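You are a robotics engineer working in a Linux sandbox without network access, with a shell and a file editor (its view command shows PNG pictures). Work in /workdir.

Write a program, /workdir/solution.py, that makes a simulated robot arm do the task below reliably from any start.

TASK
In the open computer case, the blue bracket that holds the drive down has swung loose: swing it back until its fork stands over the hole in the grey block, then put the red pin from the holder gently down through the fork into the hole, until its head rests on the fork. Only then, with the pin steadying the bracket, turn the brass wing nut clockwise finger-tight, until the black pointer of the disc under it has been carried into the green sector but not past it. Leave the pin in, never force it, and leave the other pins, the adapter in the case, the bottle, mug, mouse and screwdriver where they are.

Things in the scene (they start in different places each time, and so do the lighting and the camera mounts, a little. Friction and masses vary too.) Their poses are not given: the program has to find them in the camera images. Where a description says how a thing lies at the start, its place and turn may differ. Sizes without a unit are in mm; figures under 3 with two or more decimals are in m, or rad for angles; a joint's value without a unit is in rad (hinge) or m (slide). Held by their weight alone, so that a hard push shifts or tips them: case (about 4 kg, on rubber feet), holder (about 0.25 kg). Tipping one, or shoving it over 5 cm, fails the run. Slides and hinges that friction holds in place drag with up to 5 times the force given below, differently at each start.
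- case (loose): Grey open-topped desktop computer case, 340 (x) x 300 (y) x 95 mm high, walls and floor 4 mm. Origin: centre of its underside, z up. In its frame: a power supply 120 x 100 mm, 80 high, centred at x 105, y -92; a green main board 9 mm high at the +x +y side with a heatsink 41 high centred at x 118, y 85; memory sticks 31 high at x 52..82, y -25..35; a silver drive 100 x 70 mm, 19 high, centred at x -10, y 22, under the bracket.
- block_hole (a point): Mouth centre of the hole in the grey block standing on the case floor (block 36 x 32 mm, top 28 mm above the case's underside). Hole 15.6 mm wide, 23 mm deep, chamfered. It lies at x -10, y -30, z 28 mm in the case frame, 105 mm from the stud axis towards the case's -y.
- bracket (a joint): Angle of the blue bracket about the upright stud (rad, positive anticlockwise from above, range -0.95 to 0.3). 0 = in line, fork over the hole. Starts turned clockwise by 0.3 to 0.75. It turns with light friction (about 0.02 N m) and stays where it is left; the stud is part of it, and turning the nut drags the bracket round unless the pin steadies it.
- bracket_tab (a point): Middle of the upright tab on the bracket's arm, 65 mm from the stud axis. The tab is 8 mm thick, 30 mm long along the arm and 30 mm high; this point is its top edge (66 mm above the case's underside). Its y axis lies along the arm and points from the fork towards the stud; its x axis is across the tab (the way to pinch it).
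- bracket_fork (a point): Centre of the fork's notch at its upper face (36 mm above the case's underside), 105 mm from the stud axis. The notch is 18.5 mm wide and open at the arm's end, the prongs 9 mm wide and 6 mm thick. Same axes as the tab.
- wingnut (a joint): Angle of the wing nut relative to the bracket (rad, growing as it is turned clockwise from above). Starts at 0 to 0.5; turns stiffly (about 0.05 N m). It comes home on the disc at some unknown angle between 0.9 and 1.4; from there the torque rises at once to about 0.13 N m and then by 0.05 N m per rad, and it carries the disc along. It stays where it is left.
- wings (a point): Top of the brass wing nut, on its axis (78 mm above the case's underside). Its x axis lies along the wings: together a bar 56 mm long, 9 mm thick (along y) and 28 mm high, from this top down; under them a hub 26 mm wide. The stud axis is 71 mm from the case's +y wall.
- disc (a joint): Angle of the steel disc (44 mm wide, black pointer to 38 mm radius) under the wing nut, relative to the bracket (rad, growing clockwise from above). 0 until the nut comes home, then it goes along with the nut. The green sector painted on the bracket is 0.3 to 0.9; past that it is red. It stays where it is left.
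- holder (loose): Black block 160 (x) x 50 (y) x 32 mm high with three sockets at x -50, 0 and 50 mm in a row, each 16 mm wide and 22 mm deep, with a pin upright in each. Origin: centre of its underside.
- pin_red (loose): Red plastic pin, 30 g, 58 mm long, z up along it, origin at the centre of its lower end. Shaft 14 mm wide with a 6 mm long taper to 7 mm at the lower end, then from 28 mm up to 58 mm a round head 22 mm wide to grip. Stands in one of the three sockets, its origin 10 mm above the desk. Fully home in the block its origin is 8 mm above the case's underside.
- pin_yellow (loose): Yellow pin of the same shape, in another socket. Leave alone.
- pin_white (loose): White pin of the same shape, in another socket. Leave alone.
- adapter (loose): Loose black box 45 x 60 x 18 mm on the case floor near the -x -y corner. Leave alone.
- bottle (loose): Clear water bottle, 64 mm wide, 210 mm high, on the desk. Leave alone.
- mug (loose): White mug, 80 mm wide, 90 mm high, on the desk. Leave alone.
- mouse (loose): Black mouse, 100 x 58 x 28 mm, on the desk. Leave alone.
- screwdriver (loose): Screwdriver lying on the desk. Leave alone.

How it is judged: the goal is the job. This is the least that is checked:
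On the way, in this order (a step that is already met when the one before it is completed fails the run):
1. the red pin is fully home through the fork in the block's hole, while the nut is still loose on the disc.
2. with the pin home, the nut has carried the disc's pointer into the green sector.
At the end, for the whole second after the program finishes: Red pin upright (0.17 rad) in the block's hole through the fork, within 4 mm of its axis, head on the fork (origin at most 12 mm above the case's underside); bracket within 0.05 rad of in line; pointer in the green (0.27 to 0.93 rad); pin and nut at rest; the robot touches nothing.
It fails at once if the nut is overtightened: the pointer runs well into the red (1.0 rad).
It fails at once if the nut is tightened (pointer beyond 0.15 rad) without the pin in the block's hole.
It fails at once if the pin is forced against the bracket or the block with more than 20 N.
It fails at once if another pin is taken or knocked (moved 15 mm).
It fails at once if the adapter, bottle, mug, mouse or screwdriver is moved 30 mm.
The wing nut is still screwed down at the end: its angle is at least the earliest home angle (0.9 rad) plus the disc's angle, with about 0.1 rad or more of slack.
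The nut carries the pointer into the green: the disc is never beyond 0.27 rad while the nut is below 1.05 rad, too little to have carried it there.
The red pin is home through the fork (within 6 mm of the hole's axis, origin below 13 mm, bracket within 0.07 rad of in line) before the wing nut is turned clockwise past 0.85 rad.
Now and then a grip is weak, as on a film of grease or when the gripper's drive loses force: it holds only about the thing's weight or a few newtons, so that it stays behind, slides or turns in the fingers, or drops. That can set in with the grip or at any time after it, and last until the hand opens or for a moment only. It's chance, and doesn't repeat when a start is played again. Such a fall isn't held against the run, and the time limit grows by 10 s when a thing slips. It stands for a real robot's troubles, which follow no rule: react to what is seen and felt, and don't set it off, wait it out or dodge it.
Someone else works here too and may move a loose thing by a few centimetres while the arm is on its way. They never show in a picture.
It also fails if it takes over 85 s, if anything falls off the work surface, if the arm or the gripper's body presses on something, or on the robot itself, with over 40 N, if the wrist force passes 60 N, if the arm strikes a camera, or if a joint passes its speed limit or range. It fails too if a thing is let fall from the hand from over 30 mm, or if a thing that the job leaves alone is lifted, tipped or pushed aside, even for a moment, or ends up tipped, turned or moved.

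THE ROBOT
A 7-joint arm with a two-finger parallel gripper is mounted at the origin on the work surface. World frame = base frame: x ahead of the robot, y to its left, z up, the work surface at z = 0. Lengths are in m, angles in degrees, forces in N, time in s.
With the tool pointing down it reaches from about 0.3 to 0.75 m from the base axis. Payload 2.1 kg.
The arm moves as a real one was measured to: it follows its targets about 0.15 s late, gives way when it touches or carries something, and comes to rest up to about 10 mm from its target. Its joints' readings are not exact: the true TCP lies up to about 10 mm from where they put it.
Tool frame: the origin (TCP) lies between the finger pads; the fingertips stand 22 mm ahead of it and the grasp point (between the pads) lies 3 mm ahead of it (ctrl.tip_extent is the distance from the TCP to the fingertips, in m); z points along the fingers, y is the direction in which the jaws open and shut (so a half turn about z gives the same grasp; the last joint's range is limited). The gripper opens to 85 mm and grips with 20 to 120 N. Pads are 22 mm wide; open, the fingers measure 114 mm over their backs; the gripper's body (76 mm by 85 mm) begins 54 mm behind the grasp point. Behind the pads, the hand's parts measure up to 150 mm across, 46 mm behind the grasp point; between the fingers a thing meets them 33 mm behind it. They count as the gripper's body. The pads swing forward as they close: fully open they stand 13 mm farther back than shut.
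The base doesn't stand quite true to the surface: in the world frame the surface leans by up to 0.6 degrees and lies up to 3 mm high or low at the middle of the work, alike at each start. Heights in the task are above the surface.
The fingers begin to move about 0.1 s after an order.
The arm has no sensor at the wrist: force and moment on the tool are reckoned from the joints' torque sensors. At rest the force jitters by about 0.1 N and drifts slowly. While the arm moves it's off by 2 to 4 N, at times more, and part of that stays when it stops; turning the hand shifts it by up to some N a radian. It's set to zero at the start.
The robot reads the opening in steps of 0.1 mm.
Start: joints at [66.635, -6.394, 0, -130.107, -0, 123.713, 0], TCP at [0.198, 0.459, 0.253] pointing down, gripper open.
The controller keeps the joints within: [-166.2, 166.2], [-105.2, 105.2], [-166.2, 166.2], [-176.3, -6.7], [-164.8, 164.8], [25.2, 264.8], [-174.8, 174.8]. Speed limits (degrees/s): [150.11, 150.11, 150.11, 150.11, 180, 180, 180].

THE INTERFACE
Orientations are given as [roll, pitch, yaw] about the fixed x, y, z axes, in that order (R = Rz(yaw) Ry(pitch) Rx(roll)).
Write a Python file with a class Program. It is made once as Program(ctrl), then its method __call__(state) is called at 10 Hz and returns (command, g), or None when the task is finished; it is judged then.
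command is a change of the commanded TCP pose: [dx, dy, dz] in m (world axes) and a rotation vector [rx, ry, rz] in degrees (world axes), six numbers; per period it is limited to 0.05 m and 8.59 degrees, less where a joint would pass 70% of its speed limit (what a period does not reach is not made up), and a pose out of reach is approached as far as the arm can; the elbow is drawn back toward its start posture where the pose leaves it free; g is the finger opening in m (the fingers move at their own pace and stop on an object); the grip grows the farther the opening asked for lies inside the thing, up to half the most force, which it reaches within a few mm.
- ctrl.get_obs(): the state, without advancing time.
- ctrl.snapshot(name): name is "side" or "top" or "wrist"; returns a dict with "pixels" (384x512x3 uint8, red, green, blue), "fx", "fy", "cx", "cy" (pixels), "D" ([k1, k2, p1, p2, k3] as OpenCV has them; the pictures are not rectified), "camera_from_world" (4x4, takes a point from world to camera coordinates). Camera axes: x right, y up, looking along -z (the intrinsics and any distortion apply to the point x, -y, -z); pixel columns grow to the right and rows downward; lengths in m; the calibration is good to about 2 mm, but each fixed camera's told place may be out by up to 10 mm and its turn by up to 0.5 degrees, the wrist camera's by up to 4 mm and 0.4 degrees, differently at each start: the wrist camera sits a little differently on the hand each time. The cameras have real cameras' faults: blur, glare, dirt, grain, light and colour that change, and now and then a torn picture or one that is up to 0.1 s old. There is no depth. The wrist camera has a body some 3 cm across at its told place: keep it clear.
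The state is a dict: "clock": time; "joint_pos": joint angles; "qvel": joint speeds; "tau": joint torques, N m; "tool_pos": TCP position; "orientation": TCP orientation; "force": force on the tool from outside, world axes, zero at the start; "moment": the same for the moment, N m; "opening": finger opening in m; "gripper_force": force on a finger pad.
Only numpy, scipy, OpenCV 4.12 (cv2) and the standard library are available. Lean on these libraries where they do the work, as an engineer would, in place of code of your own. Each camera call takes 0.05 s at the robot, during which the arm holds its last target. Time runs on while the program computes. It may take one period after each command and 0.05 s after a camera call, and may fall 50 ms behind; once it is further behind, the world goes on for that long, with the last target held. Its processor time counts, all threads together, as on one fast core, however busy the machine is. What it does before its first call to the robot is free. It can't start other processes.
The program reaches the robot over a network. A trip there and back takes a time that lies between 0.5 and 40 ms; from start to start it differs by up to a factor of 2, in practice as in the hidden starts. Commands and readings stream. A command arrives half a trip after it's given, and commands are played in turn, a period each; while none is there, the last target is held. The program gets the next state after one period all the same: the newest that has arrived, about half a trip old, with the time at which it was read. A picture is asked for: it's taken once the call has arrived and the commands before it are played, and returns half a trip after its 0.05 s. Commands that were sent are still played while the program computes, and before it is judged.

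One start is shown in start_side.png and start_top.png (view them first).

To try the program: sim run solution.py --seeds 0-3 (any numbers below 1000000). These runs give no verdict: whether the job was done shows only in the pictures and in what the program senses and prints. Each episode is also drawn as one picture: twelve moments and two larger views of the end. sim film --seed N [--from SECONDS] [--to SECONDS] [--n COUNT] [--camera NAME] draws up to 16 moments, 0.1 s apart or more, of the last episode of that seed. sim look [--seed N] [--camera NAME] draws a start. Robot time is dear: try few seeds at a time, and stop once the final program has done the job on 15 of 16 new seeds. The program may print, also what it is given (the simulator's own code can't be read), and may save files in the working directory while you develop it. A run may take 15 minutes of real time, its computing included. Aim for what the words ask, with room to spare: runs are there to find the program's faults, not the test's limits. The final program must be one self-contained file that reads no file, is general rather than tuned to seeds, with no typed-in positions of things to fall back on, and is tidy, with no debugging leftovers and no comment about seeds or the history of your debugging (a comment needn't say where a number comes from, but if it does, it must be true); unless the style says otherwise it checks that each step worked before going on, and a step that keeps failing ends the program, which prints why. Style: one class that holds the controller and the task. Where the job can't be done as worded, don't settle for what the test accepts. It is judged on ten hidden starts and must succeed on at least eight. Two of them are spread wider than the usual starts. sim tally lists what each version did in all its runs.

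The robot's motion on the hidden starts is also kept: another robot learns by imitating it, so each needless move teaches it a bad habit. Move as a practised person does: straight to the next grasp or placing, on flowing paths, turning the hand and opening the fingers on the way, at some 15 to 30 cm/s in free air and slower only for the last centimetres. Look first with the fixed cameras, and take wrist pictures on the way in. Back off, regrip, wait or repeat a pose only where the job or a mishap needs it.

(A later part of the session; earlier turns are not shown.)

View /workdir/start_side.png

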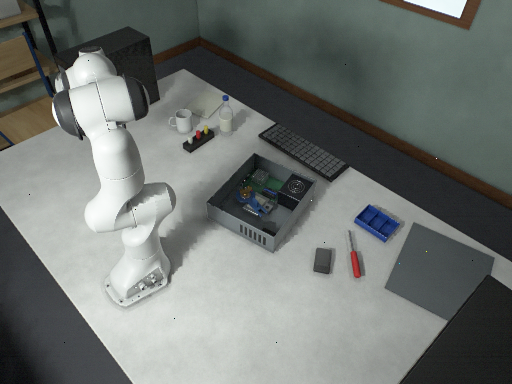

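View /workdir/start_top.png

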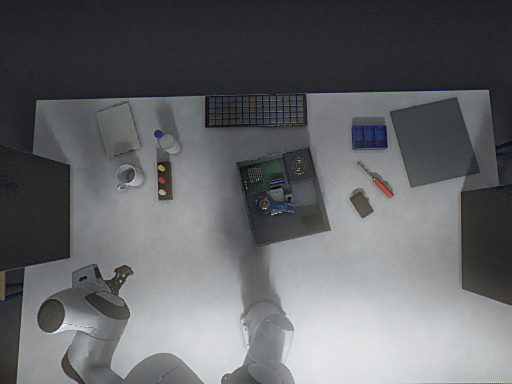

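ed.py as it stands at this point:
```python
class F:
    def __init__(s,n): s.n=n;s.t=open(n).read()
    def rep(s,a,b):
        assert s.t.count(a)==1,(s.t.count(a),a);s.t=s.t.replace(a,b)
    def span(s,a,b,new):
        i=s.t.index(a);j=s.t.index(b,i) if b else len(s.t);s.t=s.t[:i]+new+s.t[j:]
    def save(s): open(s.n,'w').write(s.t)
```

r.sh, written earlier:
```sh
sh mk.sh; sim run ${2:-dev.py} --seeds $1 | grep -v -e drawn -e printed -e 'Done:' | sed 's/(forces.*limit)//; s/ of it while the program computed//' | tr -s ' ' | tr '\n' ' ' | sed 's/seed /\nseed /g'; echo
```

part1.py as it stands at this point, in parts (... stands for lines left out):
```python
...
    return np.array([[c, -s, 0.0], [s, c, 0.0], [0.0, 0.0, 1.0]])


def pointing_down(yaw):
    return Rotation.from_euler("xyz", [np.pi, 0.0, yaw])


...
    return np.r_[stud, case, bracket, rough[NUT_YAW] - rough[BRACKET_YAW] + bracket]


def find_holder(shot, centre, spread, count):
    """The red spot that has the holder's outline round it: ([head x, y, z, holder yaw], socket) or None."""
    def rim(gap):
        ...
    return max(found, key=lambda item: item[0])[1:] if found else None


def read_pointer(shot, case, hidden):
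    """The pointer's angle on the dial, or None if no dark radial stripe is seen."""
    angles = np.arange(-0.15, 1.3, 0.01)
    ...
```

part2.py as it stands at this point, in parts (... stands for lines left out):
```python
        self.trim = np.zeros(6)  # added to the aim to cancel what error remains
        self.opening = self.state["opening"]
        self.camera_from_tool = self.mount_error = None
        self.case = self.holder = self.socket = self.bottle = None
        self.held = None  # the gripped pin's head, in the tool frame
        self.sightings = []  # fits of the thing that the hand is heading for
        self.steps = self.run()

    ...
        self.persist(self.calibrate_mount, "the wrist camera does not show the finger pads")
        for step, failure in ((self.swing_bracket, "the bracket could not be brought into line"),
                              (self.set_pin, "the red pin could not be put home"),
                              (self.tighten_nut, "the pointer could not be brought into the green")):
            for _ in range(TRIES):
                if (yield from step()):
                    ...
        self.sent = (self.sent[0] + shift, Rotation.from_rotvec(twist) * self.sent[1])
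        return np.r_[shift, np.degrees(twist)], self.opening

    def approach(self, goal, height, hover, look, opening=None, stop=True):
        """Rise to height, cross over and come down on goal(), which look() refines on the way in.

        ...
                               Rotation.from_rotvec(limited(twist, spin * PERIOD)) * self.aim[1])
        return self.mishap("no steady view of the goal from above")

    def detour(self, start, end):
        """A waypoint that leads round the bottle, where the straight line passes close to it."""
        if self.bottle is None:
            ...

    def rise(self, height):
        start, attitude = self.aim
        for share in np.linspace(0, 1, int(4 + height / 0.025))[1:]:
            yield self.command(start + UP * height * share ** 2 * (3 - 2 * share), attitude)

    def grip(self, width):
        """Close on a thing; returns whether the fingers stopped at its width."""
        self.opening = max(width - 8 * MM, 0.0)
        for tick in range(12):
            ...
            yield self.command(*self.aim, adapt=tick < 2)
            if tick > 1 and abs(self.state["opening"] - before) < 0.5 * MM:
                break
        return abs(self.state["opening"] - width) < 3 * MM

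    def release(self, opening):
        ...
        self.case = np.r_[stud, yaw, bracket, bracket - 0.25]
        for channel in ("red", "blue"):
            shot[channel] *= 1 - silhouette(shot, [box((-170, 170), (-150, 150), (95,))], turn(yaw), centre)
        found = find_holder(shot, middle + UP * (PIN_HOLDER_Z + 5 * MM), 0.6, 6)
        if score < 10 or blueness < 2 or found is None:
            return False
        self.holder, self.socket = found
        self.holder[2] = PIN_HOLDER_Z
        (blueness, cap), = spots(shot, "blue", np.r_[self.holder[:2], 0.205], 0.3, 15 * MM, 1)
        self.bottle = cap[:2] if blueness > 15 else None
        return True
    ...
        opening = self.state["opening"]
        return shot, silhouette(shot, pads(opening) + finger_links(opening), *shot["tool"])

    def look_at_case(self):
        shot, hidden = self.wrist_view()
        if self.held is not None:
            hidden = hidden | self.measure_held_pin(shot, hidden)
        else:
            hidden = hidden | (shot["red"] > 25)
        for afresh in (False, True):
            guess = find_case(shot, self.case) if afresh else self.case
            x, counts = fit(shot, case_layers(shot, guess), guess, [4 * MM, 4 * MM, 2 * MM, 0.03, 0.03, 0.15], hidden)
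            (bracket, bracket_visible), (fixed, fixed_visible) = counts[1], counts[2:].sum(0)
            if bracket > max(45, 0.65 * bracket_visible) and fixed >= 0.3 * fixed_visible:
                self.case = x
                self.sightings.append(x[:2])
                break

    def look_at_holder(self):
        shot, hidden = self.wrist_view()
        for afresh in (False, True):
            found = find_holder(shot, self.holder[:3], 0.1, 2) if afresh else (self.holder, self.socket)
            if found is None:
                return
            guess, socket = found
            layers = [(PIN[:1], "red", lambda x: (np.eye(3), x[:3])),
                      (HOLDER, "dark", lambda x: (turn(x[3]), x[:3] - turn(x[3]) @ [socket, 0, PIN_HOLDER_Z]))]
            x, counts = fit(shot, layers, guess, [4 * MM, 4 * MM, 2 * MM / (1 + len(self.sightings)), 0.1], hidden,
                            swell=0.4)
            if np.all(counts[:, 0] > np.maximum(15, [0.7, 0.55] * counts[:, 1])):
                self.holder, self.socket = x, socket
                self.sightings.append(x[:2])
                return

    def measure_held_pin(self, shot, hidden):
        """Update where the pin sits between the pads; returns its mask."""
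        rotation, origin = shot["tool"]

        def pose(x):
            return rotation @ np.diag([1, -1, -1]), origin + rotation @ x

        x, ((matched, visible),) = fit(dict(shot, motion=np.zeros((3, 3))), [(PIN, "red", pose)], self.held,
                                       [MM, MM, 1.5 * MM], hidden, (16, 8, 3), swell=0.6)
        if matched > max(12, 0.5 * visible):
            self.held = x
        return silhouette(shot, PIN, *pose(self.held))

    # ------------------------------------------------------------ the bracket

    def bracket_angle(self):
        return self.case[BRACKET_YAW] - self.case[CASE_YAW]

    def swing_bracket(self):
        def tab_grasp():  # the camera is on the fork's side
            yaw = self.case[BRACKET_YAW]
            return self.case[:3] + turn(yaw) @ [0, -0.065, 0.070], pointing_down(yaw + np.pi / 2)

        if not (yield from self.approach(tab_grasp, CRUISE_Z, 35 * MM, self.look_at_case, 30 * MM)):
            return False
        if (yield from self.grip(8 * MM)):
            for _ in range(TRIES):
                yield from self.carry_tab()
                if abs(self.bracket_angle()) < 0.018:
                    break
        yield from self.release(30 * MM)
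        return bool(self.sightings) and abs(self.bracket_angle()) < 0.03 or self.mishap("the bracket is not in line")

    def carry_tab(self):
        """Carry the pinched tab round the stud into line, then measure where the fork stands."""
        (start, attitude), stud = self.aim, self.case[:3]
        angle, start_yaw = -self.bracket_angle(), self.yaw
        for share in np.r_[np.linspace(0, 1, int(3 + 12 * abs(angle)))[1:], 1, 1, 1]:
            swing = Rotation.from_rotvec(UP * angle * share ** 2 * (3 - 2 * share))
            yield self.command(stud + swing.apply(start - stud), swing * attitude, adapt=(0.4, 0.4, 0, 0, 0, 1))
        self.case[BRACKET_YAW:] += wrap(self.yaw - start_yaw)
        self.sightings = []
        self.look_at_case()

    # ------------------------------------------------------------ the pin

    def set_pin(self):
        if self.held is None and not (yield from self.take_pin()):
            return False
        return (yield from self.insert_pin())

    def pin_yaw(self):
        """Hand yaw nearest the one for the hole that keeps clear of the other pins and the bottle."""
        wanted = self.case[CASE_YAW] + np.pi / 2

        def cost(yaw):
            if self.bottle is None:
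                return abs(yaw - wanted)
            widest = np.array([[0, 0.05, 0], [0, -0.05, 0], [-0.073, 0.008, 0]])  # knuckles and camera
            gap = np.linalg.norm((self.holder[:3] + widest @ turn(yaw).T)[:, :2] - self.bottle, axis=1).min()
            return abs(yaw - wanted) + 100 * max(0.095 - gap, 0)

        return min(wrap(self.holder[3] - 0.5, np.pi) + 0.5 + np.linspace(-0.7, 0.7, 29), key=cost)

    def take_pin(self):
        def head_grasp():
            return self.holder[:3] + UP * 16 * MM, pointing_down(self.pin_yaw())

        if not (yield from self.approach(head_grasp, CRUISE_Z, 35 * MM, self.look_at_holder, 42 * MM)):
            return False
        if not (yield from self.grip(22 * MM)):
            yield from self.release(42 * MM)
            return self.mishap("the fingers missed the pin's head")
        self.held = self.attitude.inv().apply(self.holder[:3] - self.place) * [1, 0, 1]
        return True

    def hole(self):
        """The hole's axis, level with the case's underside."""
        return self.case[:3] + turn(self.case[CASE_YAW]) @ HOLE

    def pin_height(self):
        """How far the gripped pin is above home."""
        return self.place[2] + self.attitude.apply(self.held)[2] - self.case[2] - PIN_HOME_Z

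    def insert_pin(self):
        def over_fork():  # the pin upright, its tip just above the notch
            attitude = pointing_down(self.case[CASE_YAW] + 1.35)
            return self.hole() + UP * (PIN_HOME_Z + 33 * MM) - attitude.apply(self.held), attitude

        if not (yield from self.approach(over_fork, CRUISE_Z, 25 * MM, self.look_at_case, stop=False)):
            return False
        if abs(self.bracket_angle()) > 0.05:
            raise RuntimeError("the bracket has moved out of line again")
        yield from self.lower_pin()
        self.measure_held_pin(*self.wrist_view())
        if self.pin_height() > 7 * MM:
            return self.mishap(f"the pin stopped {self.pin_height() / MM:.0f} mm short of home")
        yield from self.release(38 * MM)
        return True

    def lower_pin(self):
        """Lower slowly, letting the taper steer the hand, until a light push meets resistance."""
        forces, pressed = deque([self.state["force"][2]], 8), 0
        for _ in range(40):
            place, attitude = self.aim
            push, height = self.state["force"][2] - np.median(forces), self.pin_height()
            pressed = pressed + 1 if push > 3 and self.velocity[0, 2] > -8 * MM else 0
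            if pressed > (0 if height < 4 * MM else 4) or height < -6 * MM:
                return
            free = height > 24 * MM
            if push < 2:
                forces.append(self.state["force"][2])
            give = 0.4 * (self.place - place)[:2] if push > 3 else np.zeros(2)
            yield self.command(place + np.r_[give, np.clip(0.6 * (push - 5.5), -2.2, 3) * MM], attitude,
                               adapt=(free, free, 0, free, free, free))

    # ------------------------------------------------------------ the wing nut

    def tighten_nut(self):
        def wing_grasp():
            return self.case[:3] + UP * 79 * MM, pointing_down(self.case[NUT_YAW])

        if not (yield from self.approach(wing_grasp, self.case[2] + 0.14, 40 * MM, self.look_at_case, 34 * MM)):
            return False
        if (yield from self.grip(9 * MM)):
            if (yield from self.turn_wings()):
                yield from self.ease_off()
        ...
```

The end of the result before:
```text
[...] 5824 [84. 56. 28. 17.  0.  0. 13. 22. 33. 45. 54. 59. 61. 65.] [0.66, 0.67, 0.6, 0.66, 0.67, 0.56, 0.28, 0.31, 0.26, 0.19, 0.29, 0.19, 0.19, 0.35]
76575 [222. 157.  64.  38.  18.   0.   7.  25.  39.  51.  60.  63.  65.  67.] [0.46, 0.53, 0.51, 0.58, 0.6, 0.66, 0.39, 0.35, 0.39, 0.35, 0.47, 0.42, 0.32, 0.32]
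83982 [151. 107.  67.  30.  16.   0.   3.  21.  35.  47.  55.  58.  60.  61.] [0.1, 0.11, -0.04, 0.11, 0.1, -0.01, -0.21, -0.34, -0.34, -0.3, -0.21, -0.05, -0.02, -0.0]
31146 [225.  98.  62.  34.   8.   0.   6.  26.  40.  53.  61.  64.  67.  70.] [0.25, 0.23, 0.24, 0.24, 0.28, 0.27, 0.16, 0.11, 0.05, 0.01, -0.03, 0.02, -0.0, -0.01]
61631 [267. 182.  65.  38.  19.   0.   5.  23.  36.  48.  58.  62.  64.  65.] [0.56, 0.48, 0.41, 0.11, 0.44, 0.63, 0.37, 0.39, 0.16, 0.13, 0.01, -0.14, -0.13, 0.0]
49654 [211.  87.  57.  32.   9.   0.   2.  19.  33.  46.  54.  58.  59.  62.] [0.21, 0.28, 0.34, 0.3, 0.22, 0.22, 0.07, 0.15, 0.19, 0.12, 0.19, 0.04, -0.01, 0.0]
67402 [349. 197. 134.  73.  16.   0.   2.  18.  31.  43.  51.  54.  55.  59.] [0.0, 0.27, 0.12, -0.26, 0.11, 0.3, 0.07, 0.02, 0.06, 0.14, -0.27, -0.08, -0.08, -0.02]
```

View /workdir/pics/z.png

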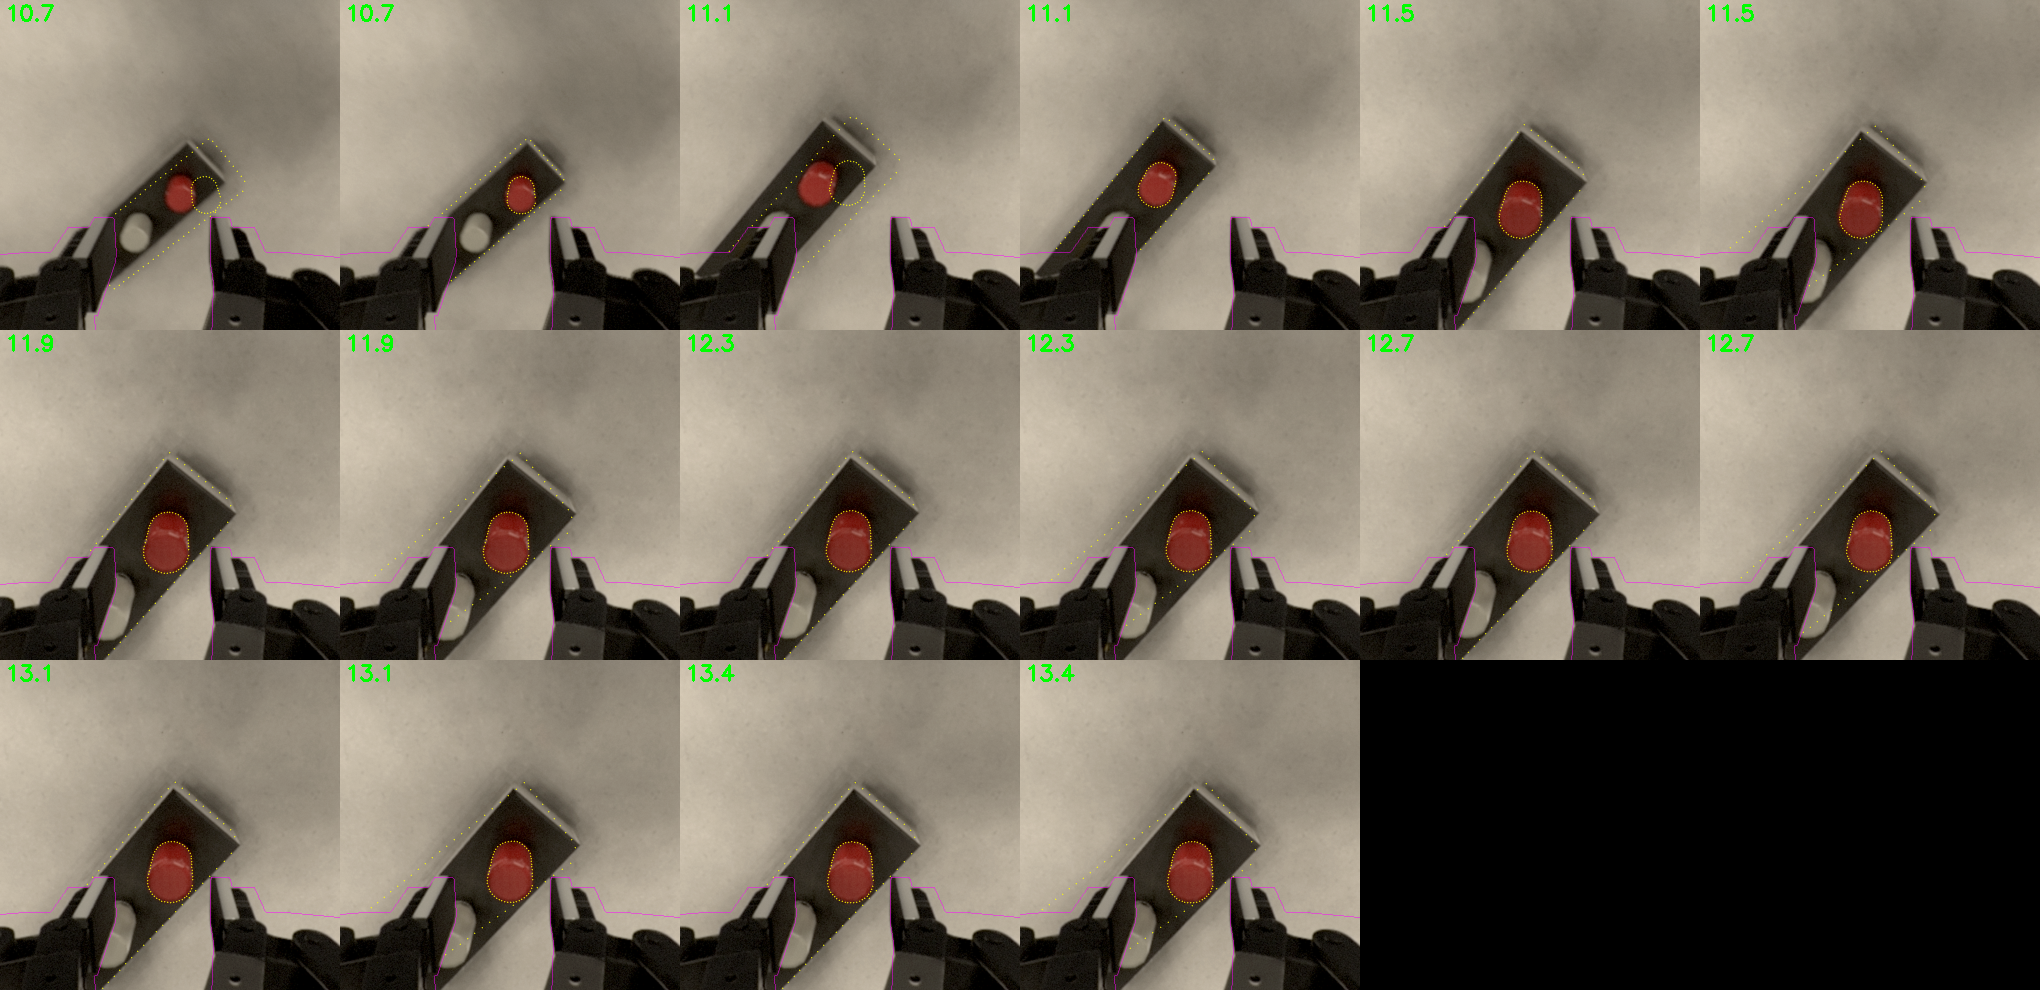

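```bash
cd /workdir; python3 - <<'E'
from ed import F
f=F('part1.py')
f.rep('''def pointing_down(yaw):
    return Rotation.from_euler("xyz", [np.pi, 0.0, yaw])''','''def pointing_down(yaw, slant=0.0):
    """The hand's attitude, with the fingers slanted from the vertical towards its x axis."""
    return Rotation.from_euler("xyz", [np.pi, -slant, yaw])


def pin_rotation(frame, lean):
    """Rotation of a pin whose tip points along a frame's z axis, leaning towards its x axis."""
    return frame @ Rotation.from_euler("xy", [np.pi, lean]).as_matrix()


def eased(count):
    """Shares of a move that starts and ends gently."""
    share = np.arange(1, count + 1) / count
    return share ** 2 * (3 - 2 * share)''')
f.span("def find_holder","def read_pointer",'''def find_holder(shot, centre, spread, sockets, yaws):
    """The red spot that has the holder's outline round it: ([head x, y, z, holder yaw], socket) or None."""
    def rim(gap):
        return np.vstack([box(range(-70, 71, 20), (-25 - gap, 25 + gap), (28,)),
                          box((-80 - gap, 80 + gap), range(-16, 17, 8), (28,))])

    found = []
    for (redness, head), socket in itertools.product(spots(shot, "red", centre, spread, 12 * MM, 6), sockets):
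        if redness > 3:
            shift = [socket, 0, PIN_HOLDER_Z]
            score, yaw = best_yaw(shot, "dark", rim(-5) - shift, rim(7) - shift, head, yaws)
            if score > 0.2:
                found.append((score * min(redness, 20), np.r_[head, yaw], socket))
    return max(found, key=lambda item: item[0])[1:] if found else None


def red_patches(shot, centre, spread, case):
    """Pin-sized red patches, but for the dial's, as (place, heading of the long axis), nearest first."""
    step = 2 * MM
    area = grid(spread, step) + centre
    red = shot["red"] * (1 - silhouette(shot, [lathe((46, 36), (30, 80))], np.eye(3), case[:3]))
    red[[0, -1]] = red[:, [0, -1]] = 0
    plan = sample(red, project(shot, area))
    _, labels, stats, _ = cv2.connectedComponentsWithStats(np.uint8(plan > max(10, 0.25 * plan.max())))
    sizes, found = stats[:, cv2.CC_STAT_AREA] * (step / MM) ** 2, []
    for label in np.flatnonzero((sizes > 200) & (sizes < 2200)):
        points = area[labels == label]
        axis = np.linalg.eigh(np.cov(points[:, :2].T))[1][:, 1]
        found.append((points.mean(0), np.arctan2(axis[1], axis[0])))
    return sorted(found, key=lambda patch: np.linalg.norm(patch[0] - centre))


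def clear_place(shot):
    """(Place, hand yaw) on bare desk with room for the hand to slant back over it, or None."""
    step, middle = 5 * MM, 150
    plan = cv2.GaussianBlur(sample(shot["light"], project(shot, grid(middle * step, step))), (0, 0), 1)
    bare = cv2.morphologyEx(plan, cv2.MORPH_GRADIENT, np.ones((3, 3))) < 5
    room = cv2.distanceTransform(np.uint8(bare), cv2.DIST_L2, 3) * step
    found = []
    for reach, bearing in itertools.product((0.4, 0.45, 0.5), np.arange(-1.4, 0.8, 0.05)):
        strip = np.array([[reach, back, 0] for back in (0, 0.06, 0.12, 0.18)]) @ turn(bearing).T
        gap = sample(room, strip[None, :, :2] / step + middle).min()
        found.append((min(gap, 0.1) - 0.01 * abs(bearing), strip[0], bearing - np.pi / 2))
    gap, place, yaw = max(found, key=lambda item: item[0])
    return (place, yaw) if gap > 0.05 else None


''')
f.save()

f=F('part2.py')
f.rep("TRIES = 4","SLANT = np.pi / 4  # a fallen pin is stood up in two such turns of the hand\nTRIES = 5")
f.span("        self.case = self.holder =","        self.sightings = []  # fits",'''        self.overview = self.case = self.holder = self.socket = self.bottle = None
        self.start = self.place
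        self.held = None  # the gripped pin: its head's place in the tool frame, and its lean there
        self.stray = None  # a pin that got away: its head's place, the heading of its tip, and its lean
        self.jarred = False  # whether the pin may have turned in the fingers
        self.pin_offset = self.pointer = None  # as last seen
''')
f.rep('''into the green")):''','''into the green"),
                              (self.straighten_pin, "the pin does not stand upright in the hole")):''')
f.span("    def approach","    def detour",'''    def approach(self, goal, height, hover, look=None, opening=None, stop=True):
        """Rise to height, cross over and come down on goal(), which look() refines on the way in.

        The last stretch, of length hover, is entered only once two pictures agree and the hand
        is lined up. Returns whether the hand arrived.
        """
        start, (planned, planned_attitude) = self.aim[0], goal()
        if np.linalg.norm((planned - start)[:2]) < 30 * MM:
            height = min(height, planned[2] + hover + 25 * MM)
        above = [np.r_[start[:2], max(start[2], height)], np.r_[planned[:2], height]]
        path = rounded_path([start, above[0], *self.detour(*above), above[1], planned],
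                            np.clip((height - planned[2]) / 3.5, 5 * MM, 35 * MM))
        length = (len(path) - 1) * MM
        clear = min(np.clip(height - start[2], 0, max(0.105 - start[2], 25 * MM)), length / 3)  # rise before turning
        swing = np.linalg.norm(self.twist_to(planned_attitude))
        speed_cap = np.clip((length - clear - hover) * TOP_TURN_RATE / (swing + 0.1), 0.1, TOP_SPEED)
        self.sightings = []
        done = speed = spin = 0.0
        shift, resting_force = np.zeros(3), deque(maxlen=6)
        since_look, waited, entered = 2, 0, False
        carrying = unchecked = self.held is not None
        while waited < 30:
            left, since_look = length - done, since_look + 1
            near = np.linalg.norm((self.place - planned - shift)[:2]) < 0.07
            if look and near and done >= clear and left > 12 * MM and since_look >= 3:
                look()
                since_look = 0
            elif unchecked and done > 0.07:
                self.measure_held_pin(*self.wrist_view())
                unchecked = False
            if carrying and not self.still_holding():
                return False

            place, attitude = goal()
            miss, above_goal = np.linalg.norm((self.place - place)[:2]), self.place[2] - place[2]
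            seen = not look or len(self.sightings) > 1 and np.linalg.norm(self.sightings[-1] - self.sightings[-2]) < 5 * MM
            entered |= seen and miss < 6 * MM and (attitude * self.attitude.inv()).magnitude() < 0.2
            if left > hover - MM or not resting_force:
                resting_force.append(self.state["force"][2])
            elif self.state["force"][2] - np.median(resting_force) > 8 or miss > 10 * MM:
                self.halt()
                return self.mishap("the way in was blocked, or the thing has moved")
            if left < MM / 2 and (miss < 1.8 * MM and (above_goal < 7 * MM or not stop) or waited > 8):
                return True

            room = max(left if entered else left - hover, 0.0)
            speed = min(speed + 0.07, speed_cap, 0.04 + (4 if carrying else 10) * done, 0.02 + 1.7 * left, np.sqrt(room))
            done += min(speed * PERIOD, room)
            shift += limited(0.6 * (place - planned - shift), 12 * MM)
            twist = self.twist_to(attitude)
            if done >= clear:
                self.opening = opening or self.opening
                time_left = max(left - hover - 0.03, 0) / speed_cap + 0.17
                spin = min(spin + 0.45, TOP_TURN_RATE, np.linalg.norm(twist) / time_left)
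            waited = waited + (spin < 1) if room < MM / 2 else 0
            yield self.command(path[round(done / MM)] + shift,
                               Rotation.from_rotvec(limited(twist, spin * PERIOD)) * self.aim[1])
        return self.mishap("no steady view of the goal from above")

    def twist_to(self, attitude):
        """Rotation vector from the aim to an attitude, the way round that the last joint's range allows."""
        twist = (attitude * self.aim[1].inv()).as_rotvec()
        wrist = np.radians(self.state["joint_pos"][6]) - (self.aim[1] * self.attitude.inv()).as_rotvec()[2]
        if abs(wrist - twist[2]) > 3.9:
            return UP * (twist[2] - np.sign(twist[2]) * 2 * np.pi)
        return twist

    def halt(self):
        """Aim where the hand is, so that it stops pressing on."""
        self.aim = (self.place, self.aim[1])
        self.recent.extend([self.aim] * len(LAG))

''')
f.rep("""        for share in np.linspace(0, 1, int(4 + height / 0.025))[1:]:
            yield self.command(start + UP * height * share ** 2 * (3 - 2 * share), attitude)
""","""        for share in np.r_[eased(int(3 + height / 0.025)), 1, 1]:
            yield self.command(start + UP * height * share, attitude)
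""")
f.rep('''whether the fingers stopped at its width."""''','''whether the fingers bear on it at its width."""''')
f.rep('''- width) < 3 * MM''','''- width + MM) < 3 * MM and self.state["gripper_force"] > 2''')
f.span("        found = find_holder(shot, middle","        if score < 10",'''        found = find_holder(shot, middle + UP * (PIN_HOLDER_Z + 5 * MM), 0.6, (0.0, 50 * MM),
                            np.arange(-np.pi, np.pi, 0.05))
''')
f.rep("        self.holder[2] = PIN_HOLDER_Z\n","        self.holder[2], self.overview = PIN_HOLDER_Z, shot\n")
f.span("    def look_at_case","    def pin_yaw",'''    def look_at_case(self):
        """Refit the case's parts; returns the picture and the fingers' mask."""
        shot, fingers = self.wrist_view()
        hidden = fingers | (shot["red"] > 25)
        if self.held is not None:
            hidden |= self.measure_held_pin(shot, fingers)
        for afresh in (False, True):
            guess = find_case(shot, self.case) if afresh else self.case
            x, counts = fit(shot, case_layers(shot, guess), guess, [4 * MM, 4 * MM, 2 * MM, 0.03, 0.03, 0.15], hidden)
            (bracket, bracket_visible), (fixed, fixed_visible) = counts[1], counts[2:].sum(0)
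            if bracket > max(35, 0.62 * bracket_visible) and fixed >= 0.3 * fixed_visible:
                self.case = x
                self.sightings.append(x[:2])
                break
        return shot, fingers

    def look_at_pinned_case(self):
        """Refit the case, read the dial, and see how far the pin's head is from its place over the hole."""
        shot, fingers = self.look_at_case()
        pointer = read_pointer(shot, self.case, fingers)
        self.pointer = self.pointer if pointer is None else pointer
        home = self.hole() + UP * PIN_HOME_Z
        x, ((matched, visible),) = fit(shot, [(PIN[:1], "red", lambda x: (np.eye(3), x))], home,
                                       [5 * MM, 5 * MM, MM], fingers, (12, 6, 3), swell=0.6)
        if visible > 20:
            self.pin_offset = np.linalg.norm(x - home) if matched > 0.5 * visible else np.inf

    def look_at_holder(self):
        shot, hidden = self.wrist_view()
        layers = [(PIN[:1], "red", lambda x: (np.eye(3), x[:3])),
                  (HOLDER, "dark", lambda x: (turn(x[3]), x[:3] - turn(x[3]) @ [self.socket, 0, PIN_HOLDER_Z]))]
        sigma = [4 * MM, 4 * MM, 2 * MM / (1 + len(self.sightings)), 0.1]
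        for afresh in (False, True):
            found = (find_holder(shot, self.holder[:3], 0.1, [self.socket], self.holder[3] + np.arange(-0.6, 0.6, 0.03))
                     if afresh else [self.holder])
            if found:
                x, counts = fit(shot, layers, found[0], sigma, hidden, swell=0.4)
                if np.all(counts[:, 0] > np.maximum([15, 4], [0.7, 0.2] * counts[:, 1])):
                    self.holder = x
                    self.sightings.append(x[:2])
                    return

    def look_at_stray(self):
        shot, hidden = self.wrist_view()
        layers = [(PIN, "red", lambda x: (pin_rotation(pointing_down(x[3]).as_matrix(), x[4]), x[:3]))]
        sigma = [5 * MM, 5 * MM, 6 * MM / (1 + len(self.sightings)), 0.3, 0.04]

        def best_fit(guesses):
            fits = [fit(shot, layers, guess, sigma, hidden, swell=0.6) for guess in guesses]
            fits = [(matched / visible, x) for x, ((matched, visible),) in fits if matched > max(20, 0.7 * visible)]
            return max(fits, key=lambda item: item[0])[1] if fits else None

        x = best_fit([self.stray]) if self.sightings else None
        if x is None:
            x = best_fit([np.r_[middle - turn(heading) @ [9 * MM, 0, 0], heading, np.pi / 2]
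                          for middle, axis in red_patches(shot, self.stray[:3], 0.15, self.case)[:1]
                          for heading in (axis, axis + np.pi)])
        if x is not None:
            self.stray = x
            self.sightings.append(x[:2])

    def measure_held_pin(self, shot, hidden):
        """Update how the pin sits between the pads, or note that it has gone; returns its mask."""
        rotation, origin = shot["tool"]

        def pose(x):
            return pin_rotation(rotation, x[3]), origin + rotation @ x[:3]

        def overlap(x):
            mask = silhouette(shot, PIN, *pose(x)) > hidden
            return np.count_nonzero(mask & red) / max(np.count_nonzero(mask | red), 1)

        slid = [self.held + [0, 0, slide * MM, 0] for slide in (0, -16, -11, -6, 6, 11, 16)]
        swept = silhouette(shot, PIN, *pose(slid[1])) | silhouette(shot, PIN, *pose(slid[-1]))
        red = (shot["red"] > 12) & (swept > hidden)
        scores = np.array([overlap(x) for x in slid])
        if scores.max() < 0.2:
            self.lose_pin()
            return hidden
        scores[0] += 0.05
        x, ((matched, visible),) = fit(dict(shot, motion=np.zeros((3, 3))), [(PIN, "red", pose)], slid[scores.argmax()],
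                                       [MM, MM, MM, 0.05 if self.jarred else 0.002], hidden, swell=0.6)
        if matched > max(12, 0.5 * visible):
            self.held = x
        return silhouette(shot, PIN, *pose(self.held))

    # ------------------------------------------------------------ the bracket

    def bracket_angle(self):
        return self.case[BRACKET_YAW] - self.case[CASE_YAW]

    def tab_grasp(self, yaw, side):
        """Pose for pinching the tab of a bracket at yaw; side 1 has the camera over the fork, -1 over the nut."""
        return self.case[:3] + turn(yaw) @ [0, -0.065, 0.070], pointing_down(yaw + side * np.pi / 2)

    def swing_bracket(self):
        if not (yield from self.approach(lambda: self.tab_grasp(self.case[BRACKET_YAW], 1), CRUISE_Z, 35 * MM,
                                         self.look_at_case, 30 * MM)):
            return False
        if (yield from self.grip(8 * MM)):
            for _ in range(3):
                yield from self.carry_tab()
                if self.sightings and abs(self.bracket_angle()) < 0.02:
                    break
        yield from self.release(30 * MM)
        return bool(self.sightings) and abs(self.bracket_angle()) < 0.03 or self.mishap("the bracket is not in line")

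    def carry_tab(self):
        """Carry the pinched tab round the stud into line, then measure where the fork stands."""
        (start, attitude), stud, start_yaw = self.aim, self.case[:3], self.yaw
        angle = wrap(start_yaw - attitude.as_euler("xyz")[2]) - self.bracket_angle()
        if abs(angle) > 0.1:  # a fresh pinch has squared the bracket to the hand
            angle = wrap(self.case[CASE_YAW] + np.pi / 2 - attitude.as_euler("xyz")[2], np.pi)
        for share in eased(int(2 + 12 * abs(angle))):
            swing = Rotation.from_rotvec(UP * angle * share)
            yield self.command(stud + swing.apply(start - stud), swing * attitude, adapt=(0.4, 0.4, 0, 0, 0, 1))
        for tick in range(6):
            if tick > 1 and abs(self.velocity[1, 2]) < 0.12:
                break
            yield self.command(*self.aim, adapt=(0.4, 0.4, 0, 0, 0, 1))
        self.case[BRACKET_YAW:] += wrap(self.yaw - start_yaw)
        self.sightings = []
        self.look_at_case()

    def straighten_pin(self):
        """Pinch the tab back into line: the nut drags the fork against the pin, which leans it over."""
        if not (yield from self.approach(lambda: self.tab_grasp(self.case[CASE_YAW], -1), self.case[2] + 0.115, 22 * MM,
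                                         self.look_at_pinned_case, 30 * MM)):
            return False
        if (yield from self.grip(8 * MM)):
            self.look_at_case()
            if abs(self.bracket_angle()) > 0.02:
                yield from self.carry_tab()
        yield from self.release(36 * MM)
        yield from self.rise(55 * MM)
        self.pin_offset = self.pointer = None
        for _ in range(3):
            self.look_at_pinned_case()
            if self.pointer is not None and self.pin_offset is not None and self.pin_offset < 3.5 * MM:
                break
        if self.pointer is not None and not 0.3 < self.pointer < 0.9:
            raise RuntimeError("the pointer stands outside the green")
        return self.pin_offset is not None and self.pin_offset < 3.5 * MM or self.mishap("the pin leans")

    # ------------------------------------------------------------ the pin

    def set_pin(self):
        if self.stray is not None and (yield from self.find_pin()) == "home":
            return True
        if self.held is None and not (yield from (self.take_pin() if self.stray is None else self.take_stray())):
            return False
        if self.held[3] > SLANT + 0.2 and not (yield from self.regrip_slanted()):
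            return False
        return (yield from self.insert_pin())

''')
f.rep("self.attitude.inv().apply(self.holder[:3] - self.place) * [1, 0, 1]","np.r_[self.attitude.inv().apply(self.holder[:3] - self.place) * [1, 0, 1], 0.0]")
f.rep("the fingers missed the pin's head","no firm grip on the pin's head")
f.span("    def pin_height",None,'''    def head(self):
        """Where the gripped pin's head is."""
        return self.place + self.attitude.apply(self.held[:3])

    def insert_pin(self):
        # A slanted hand leans over the empty corner of the case, with its camera uppermost.
        yaw = 1.35 if self.held[3] < 0.3 else -2.1

        def over_fork():  # the pin upright, its tip just above the notch
            attitude = pointing_down(self.case[CASE_YAW] + yaw, -self.held[3])
            return self.hole() + UP * (PIN_HOME_Z + 33 * MM) - attitude.apply(self.held[:3]), attitude

        if not (yield from self.approach(over_fork, CRUISE_Z, 30 * MM, self.look_at_case, stop=False)):
            return False
        if abs(self.bracket_angle()) > 0.055:
            raise RuntimeError("the bracket has moved out of line again")
        home = self.case[2] + PIN_HOME_Z
        yield from self.lower_pin(home)
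        self.measure_held_pin(*self.wrist_view())
        if not self.still_holding():
            return False
        if self.head()[2] - home > 6 * MM:
            self.jarred = True
            self.halt()
            return self.mishap(f"the pin stopped {(self.head()[2] - home) / MM:.0f} mm short of home")
        yield from self.release(38 * MM)
        return True

    def lower_pin(self, level):
        """Lower the head slowly to about this level, until a light push meets resistance."""
        forces, pressed = deque([self.state["force"][2]], 8), 0
        for _ in range(40):
            place, attitude = self.aim
            push, height = self.state["force"][2] - np.median(forces), self.head()[2] - level
            pressed = pressed + 1 if push > 3 and self.velocity[0, 2] > -12 * MM else 0
            if pressed > (0 if height < 4 * MM else 4) or height < -6 * MM or self.state["opening"] < 18 * MM:
                return
            if push < 2:
                forces.append(self.state["force"][2])
            give = 0.4 * (self.place - place)[:2] if push > 3 else np.zeros(2)  # let the taper steer the hand
            free = height > 24 * MM
            yield self.command(place + np.r_[give, np.clip(0.6 * (push - 5.5), -2.2, 3) * MM], attitude,
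                               adapt=(free, free, 0, free, free, free))

    # ------------------------------------------------------------ a pin that got away

    def still_holding(self):
        if self.held is not None and self.state["opening"] < 18 * MM:
            self.lose_pin()
        return self.held is not None

    def lose_pin(self):
        self.stray, self.held = np.r_[self.head()[:2], 13 * MM, 0.0, np.pi / 2], None
        self.mishap("the pin slipped from the fingers")

    def find_pin(self):
        """Look for the lost pin; returns where it is: "home", "holder" or "fallen"."""
        self.opening = 42 * MM
        yield from self.rise(max(0.14 - self.aim[0][2], 0.0))
        self.sightings, self.pin_offset = [], None
        for _ in range(2):
            if np.linalg.norm(self.stray[:2] - self.holder[:2]) < 0.05:
                self.look_at_holder()
                if self.sightings:
                    self.stray = None
                    return "holder"
            elif np.linalg.norm(self.stray[:2] - self.hole()[:2]) < 0.05:
                self.look_at_pinned_case()
                if self.pin_offset is not None and self.pin_offset < 4 * MM:
                    self.stray = None
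                    return "home"
        for arm_in_the_way in (True, False):
            for camera in ("wrist", "top", "side"):
                shot = self.wrist_view()[0] if camera == "wrist" else develop(self.ctrl.snapshot(camera))
                for place, _ in red_patches(shot, self.stray[:3], 0.5, self.case)[:1]:
                    self.stray = np.r_[place, self.yaw, np.pi / 2]
                    return "fallen"
            if arm_in_the_way:
                yield from self.approach(lambda: (self.start, self.aim[1]), self.start[2], 0.0)
        raise RuntimeError("the dropped pin is nowhere to be seen")

    def take_stray(self):
        """Pick up a fallen pin from above, across its head."""
        def grasp():
            bearing = np.arctan2(self.stray[1], self.stray[0])
            yaw = bearing + np.clip(wrap(self.stray[3] - bearing), -2.9, 2.9)
            return self.stray[:3] + UP * 14.5 * MM, pointing_down(yaw)

        def look():
            self.look_at_stray()
            if len(self.sightings) > 1 and not self.room_for_hand(*grasp()):
                raise RuntimeError("the dropped pin lies where the hand cannot get at it")

        if not (yield from self.approach(grasp, CRUISE_Z, 0.1, look, 40 * MM)):
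            return False
        if not (yield from self.grip(22 * MM)):
            yield from self.release(40 * MM)
            return self.mishap("no firm grip on the fallen pin")
        self.held = np.r_[self.attitude.inv().apply(self.stray[:3] - self.place) * [1, 0, 1], self.stray[4]]
        self.stray = None
        return True

    def room_for_hand(self, place, attitude):
        """Whether this pose is in reach, with fingers and knuckles clear of the wall, power supply and holder."""
        fingers = np.vstack([box((-11, 0, 11), (-30, -21, 21, 30), (20, 0)),
                             box((-19, 0, 19), range(-48, 49, 8), (-20,)),
                             box((-19, 0, 19), range(-66, 67, 6), (-43,)), box((-38, 38), (-20, 0, 20), (-51,))])
        points = place + attitude.apply(fingers)
        in_case = (points - self.case[:3]) @ turn(self.case[CASE_YAW]) + [-0.01, 0.075, 0]
        in_holder = (points - self.holder[:3]) @ turn(self.holder[3]) + [self.socket, 0, PIN_HOLDER_Z]
        wall = (abs(rectangle(in_case, (0, 0), (0.168, 0.148))) < 5 * MM) & (in_case[:, 2] < 0.097)
        supply = (rectangle(in_case, (0.105, -0.092), (0.06, 0.05)) < 2 * MM) & (in_case[:, 2] < 0.08)
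        holder = (rectangle(in_holder, (0, 0), (0.08, 0.025)) < 2 * MM) & (in_holder[:, 2] < 0.034)
        pins = (rectangle(in_holder, (0, 0), (0.061, 0.011)) < 3 * MM) & (in_holder[:, 2] < 0.072)
        return 0.28 < np.linalg.norm(place[:2]) < 0.77 and not np.any(wall | supply | holder | pins)

    def regrip_slanted(self):
        """Lay the pin on bare desk and take it again with the hand slanted, so that it can be stood up."""
        found = clear_place(self.overview)
        if found is None:
            raise RuntimeError("there is no bare desk on which to regrip the fallen pin")
        (spot, yaw), level = found, 12 * MM
        if not (yield from self.approach(lambda: (spot + UP * (level + self.held[2] + 10 * MM), pointing_down(yaw)),
                                         CRUISE_Z, 30 * MM, stop=False)):
            return False
        yield from self.lower_pin(level - 3 * MM)
        if not self.still_holding():
            return False
        self.halt()
        head, before, after = self.head(), self.held[:3], np.array([-2.0, 0.0, 19.0]) * MM
        yield from self.release(34 * MM)
        for share in np.r_[eased(10), 1, 1, 1, 1]:
            attitude = pointing_down(yaw, SLANT * share)
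            yield self.command(head - attitude.apply(before + (after - before) * np.sqrt(share)), attitude)
        firm = yield from self.grip(22 * MM)
        tip = self.attitude.inv().apply(turn(yaw)[:, 0])
        self.held = np.r_[self.attitude.inv().apply(head - self.place) * [1, 0, 1], np.arctan2(tip[0], tip[2])]
        if not firm:
            self.lose_pin()
        return firm

    # ------------------------------------------------------------ the wing nut

    def tighten_nut(self):
        offsets = []

        def wing_grasp():
            return self.case[:3] + UP * 79 * MM, pointing_down(self.case[NUT_YAW])

        def look():
            self.pin_offset = None
            self.look_at_pinned_case()
            if self.pin_offset is not None:
                offsets.append(self.pin_offset)

        if not (yield from self.approach(wing_grasp, self.case[2] + 0.14, 40 * MM, look, 34 * MM)):
            return False
        if len(offsets) > 1 and min(offsets) > 8 * MM:
            raise RuntimeError("the pin has not stayed home, so the nut must not be turned")
        turned = (yield from self.grip(9 * MM)) and (yield from self.turn_wings())
        yield from self.release(34 * MM)
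        return turned

    def turn_wings(self):
        """Turn clockwise, never by more than the pointer was last seen to have left to go."""
        place, yaw = self.aim[0], self.aim[1].as_euler("xyz")[2]
        bracket = self.case[BRACKET_YAW] = self.case[CASE_YAW] - 0.03  # dragged round until it meets the pin
        end = bracket - 0.9 - POINTER_GOAL  # safe even if the nut comes home at its earliest
        rate, self.pointer = 0.0, None
        for tick in range(50):
            self.case[NUT_YAW] = self.yaw
            if self.state["opening"] > 13 * MM:
                self.aim = (place, self.attitude)
                return self.mishap("the wings turned in the fingers")
            if bracket - self.yaw > 0.95 and (tick % 3 == 0 or self.yaw - end < 0.06):
                shot, fingers = self.wrist_view()
                x, _ = fit(shot, case_layers(shot, self.case)[:3], self.case, [MM, MM, MM / 2, 0.01, 0.01, 0.05],
                           fingers, (5, 3))
                self.pointer = read_pointer(shot, x, fingers)
                if self.pointer is not None:
                    if self.pointer > POINTER_GOAL - 0.1 and self.yaw - end < 0.15:
                        return True
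                    end = np.clip(self.yaw - (POINTER_GOAL - self.pointer), bracket - 1.5 - POINTER_GOAL,
                                  bracket - 0.8 - POINTER_GOAL)
            rate = np.clip(6 * (yaw - end), 0, min(rate + 0.35, 1.1))
            yaw -= rate * PERIOD
            yield self.command(place, pointing_down(yaw), adapt=(0, 0, 0, 0, 0, 1))
        return self.mishap("the pointer was not seen to reach the green")
''')
f.save()
E
sh r.sh 14-19
```

```text

seed 14: ran (37.09 s, 0.05 s)  peaks : {'wrist_N': 9.2, 'joint_speed': 0.47}  key 49654  27.7 s: the pin leans  END t=31.3 bracket -0.014 nut 1.64 pin [-1.3 -0.2 -0.9] [38 38] ptr None -0.01 0.010 0.010 0.090 0.390 0.520 0.520 0.520 0.530 0.520 0.520 0.520 0.520 0.530 0.530 0.520 weak [] [] 
seed 15: ran (34.16 s, 0.08 s)  peaks : {'wrist_N': 11.28, 'joint_speed': 0.49}  key 70347  24.9 s: the pin leans  END t=28.4 bracket -0.001 nut 1.61 pin [-1. -1. -1.9] [39 39] ptr None 1.387 0.010 0.020 0.060 0.340 0.500 0.540 0.520 0.520 0.510 0.550 0.500 0.510 0.510 0.530 0.510 weak [] [] 
seed 16: ran (33.47 s, 0.06 s)  peaks : {'wrist_N': 9.16, 'joint_speed': 0.48}  key 67402  END t=27.7 bracket 0.019 nut 1.93 pin [ 1.5 -0.6 -1.6] [38 38] ptr None 0.120 1.387 0.010 0.030 0.040 0.190 0.450 0.540 0.570 0.580 0.560 0.550 weak [] [] 
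seed 17: ran (33.91 s, 0.06 s)  peaks : {'wrist_N': 10.52, 'joint_speed': 0.49}  key 35552  END t=28.1 bracket 0.019 nut 1.91 pin [ 1.7 -0.8 -1.6] [39 39] ptr None 0.010 0.020 0.030 0.100 0.210 0.430 0.510 0.510 0.530 0.510 0.510 weak [] [] 
seed 18: ran (32.82 s, 0.08 s)  peaks : {'wrist_N': 8.71, 'joint_speed': 0.52}  key 20564  END t=27.0 bracket 0.017 nut 1.83 pin [ 1. -1.1 -1.8] [38 38] ptr None 0.020 0.020 0.040 0.130 0.220 0.430 0.520 0.510 0.520 0.490 0.490 weak [] [] 
seed 19: ran (32.02 s, 0.07 s)  peaks : {'wrist_N': 12.15, 'joint_speed': 0.51}  key 71729  END t=26.3 bracket 0.019 nut 1.82 pin [ 1.4 -0.5 -1.1] [38 38] ptr None -0.01 -0.00 0.010 0.020 0.210 0.460 0.530 0.570 0.550 0.550 0.540 weak [] [] 6 run
```

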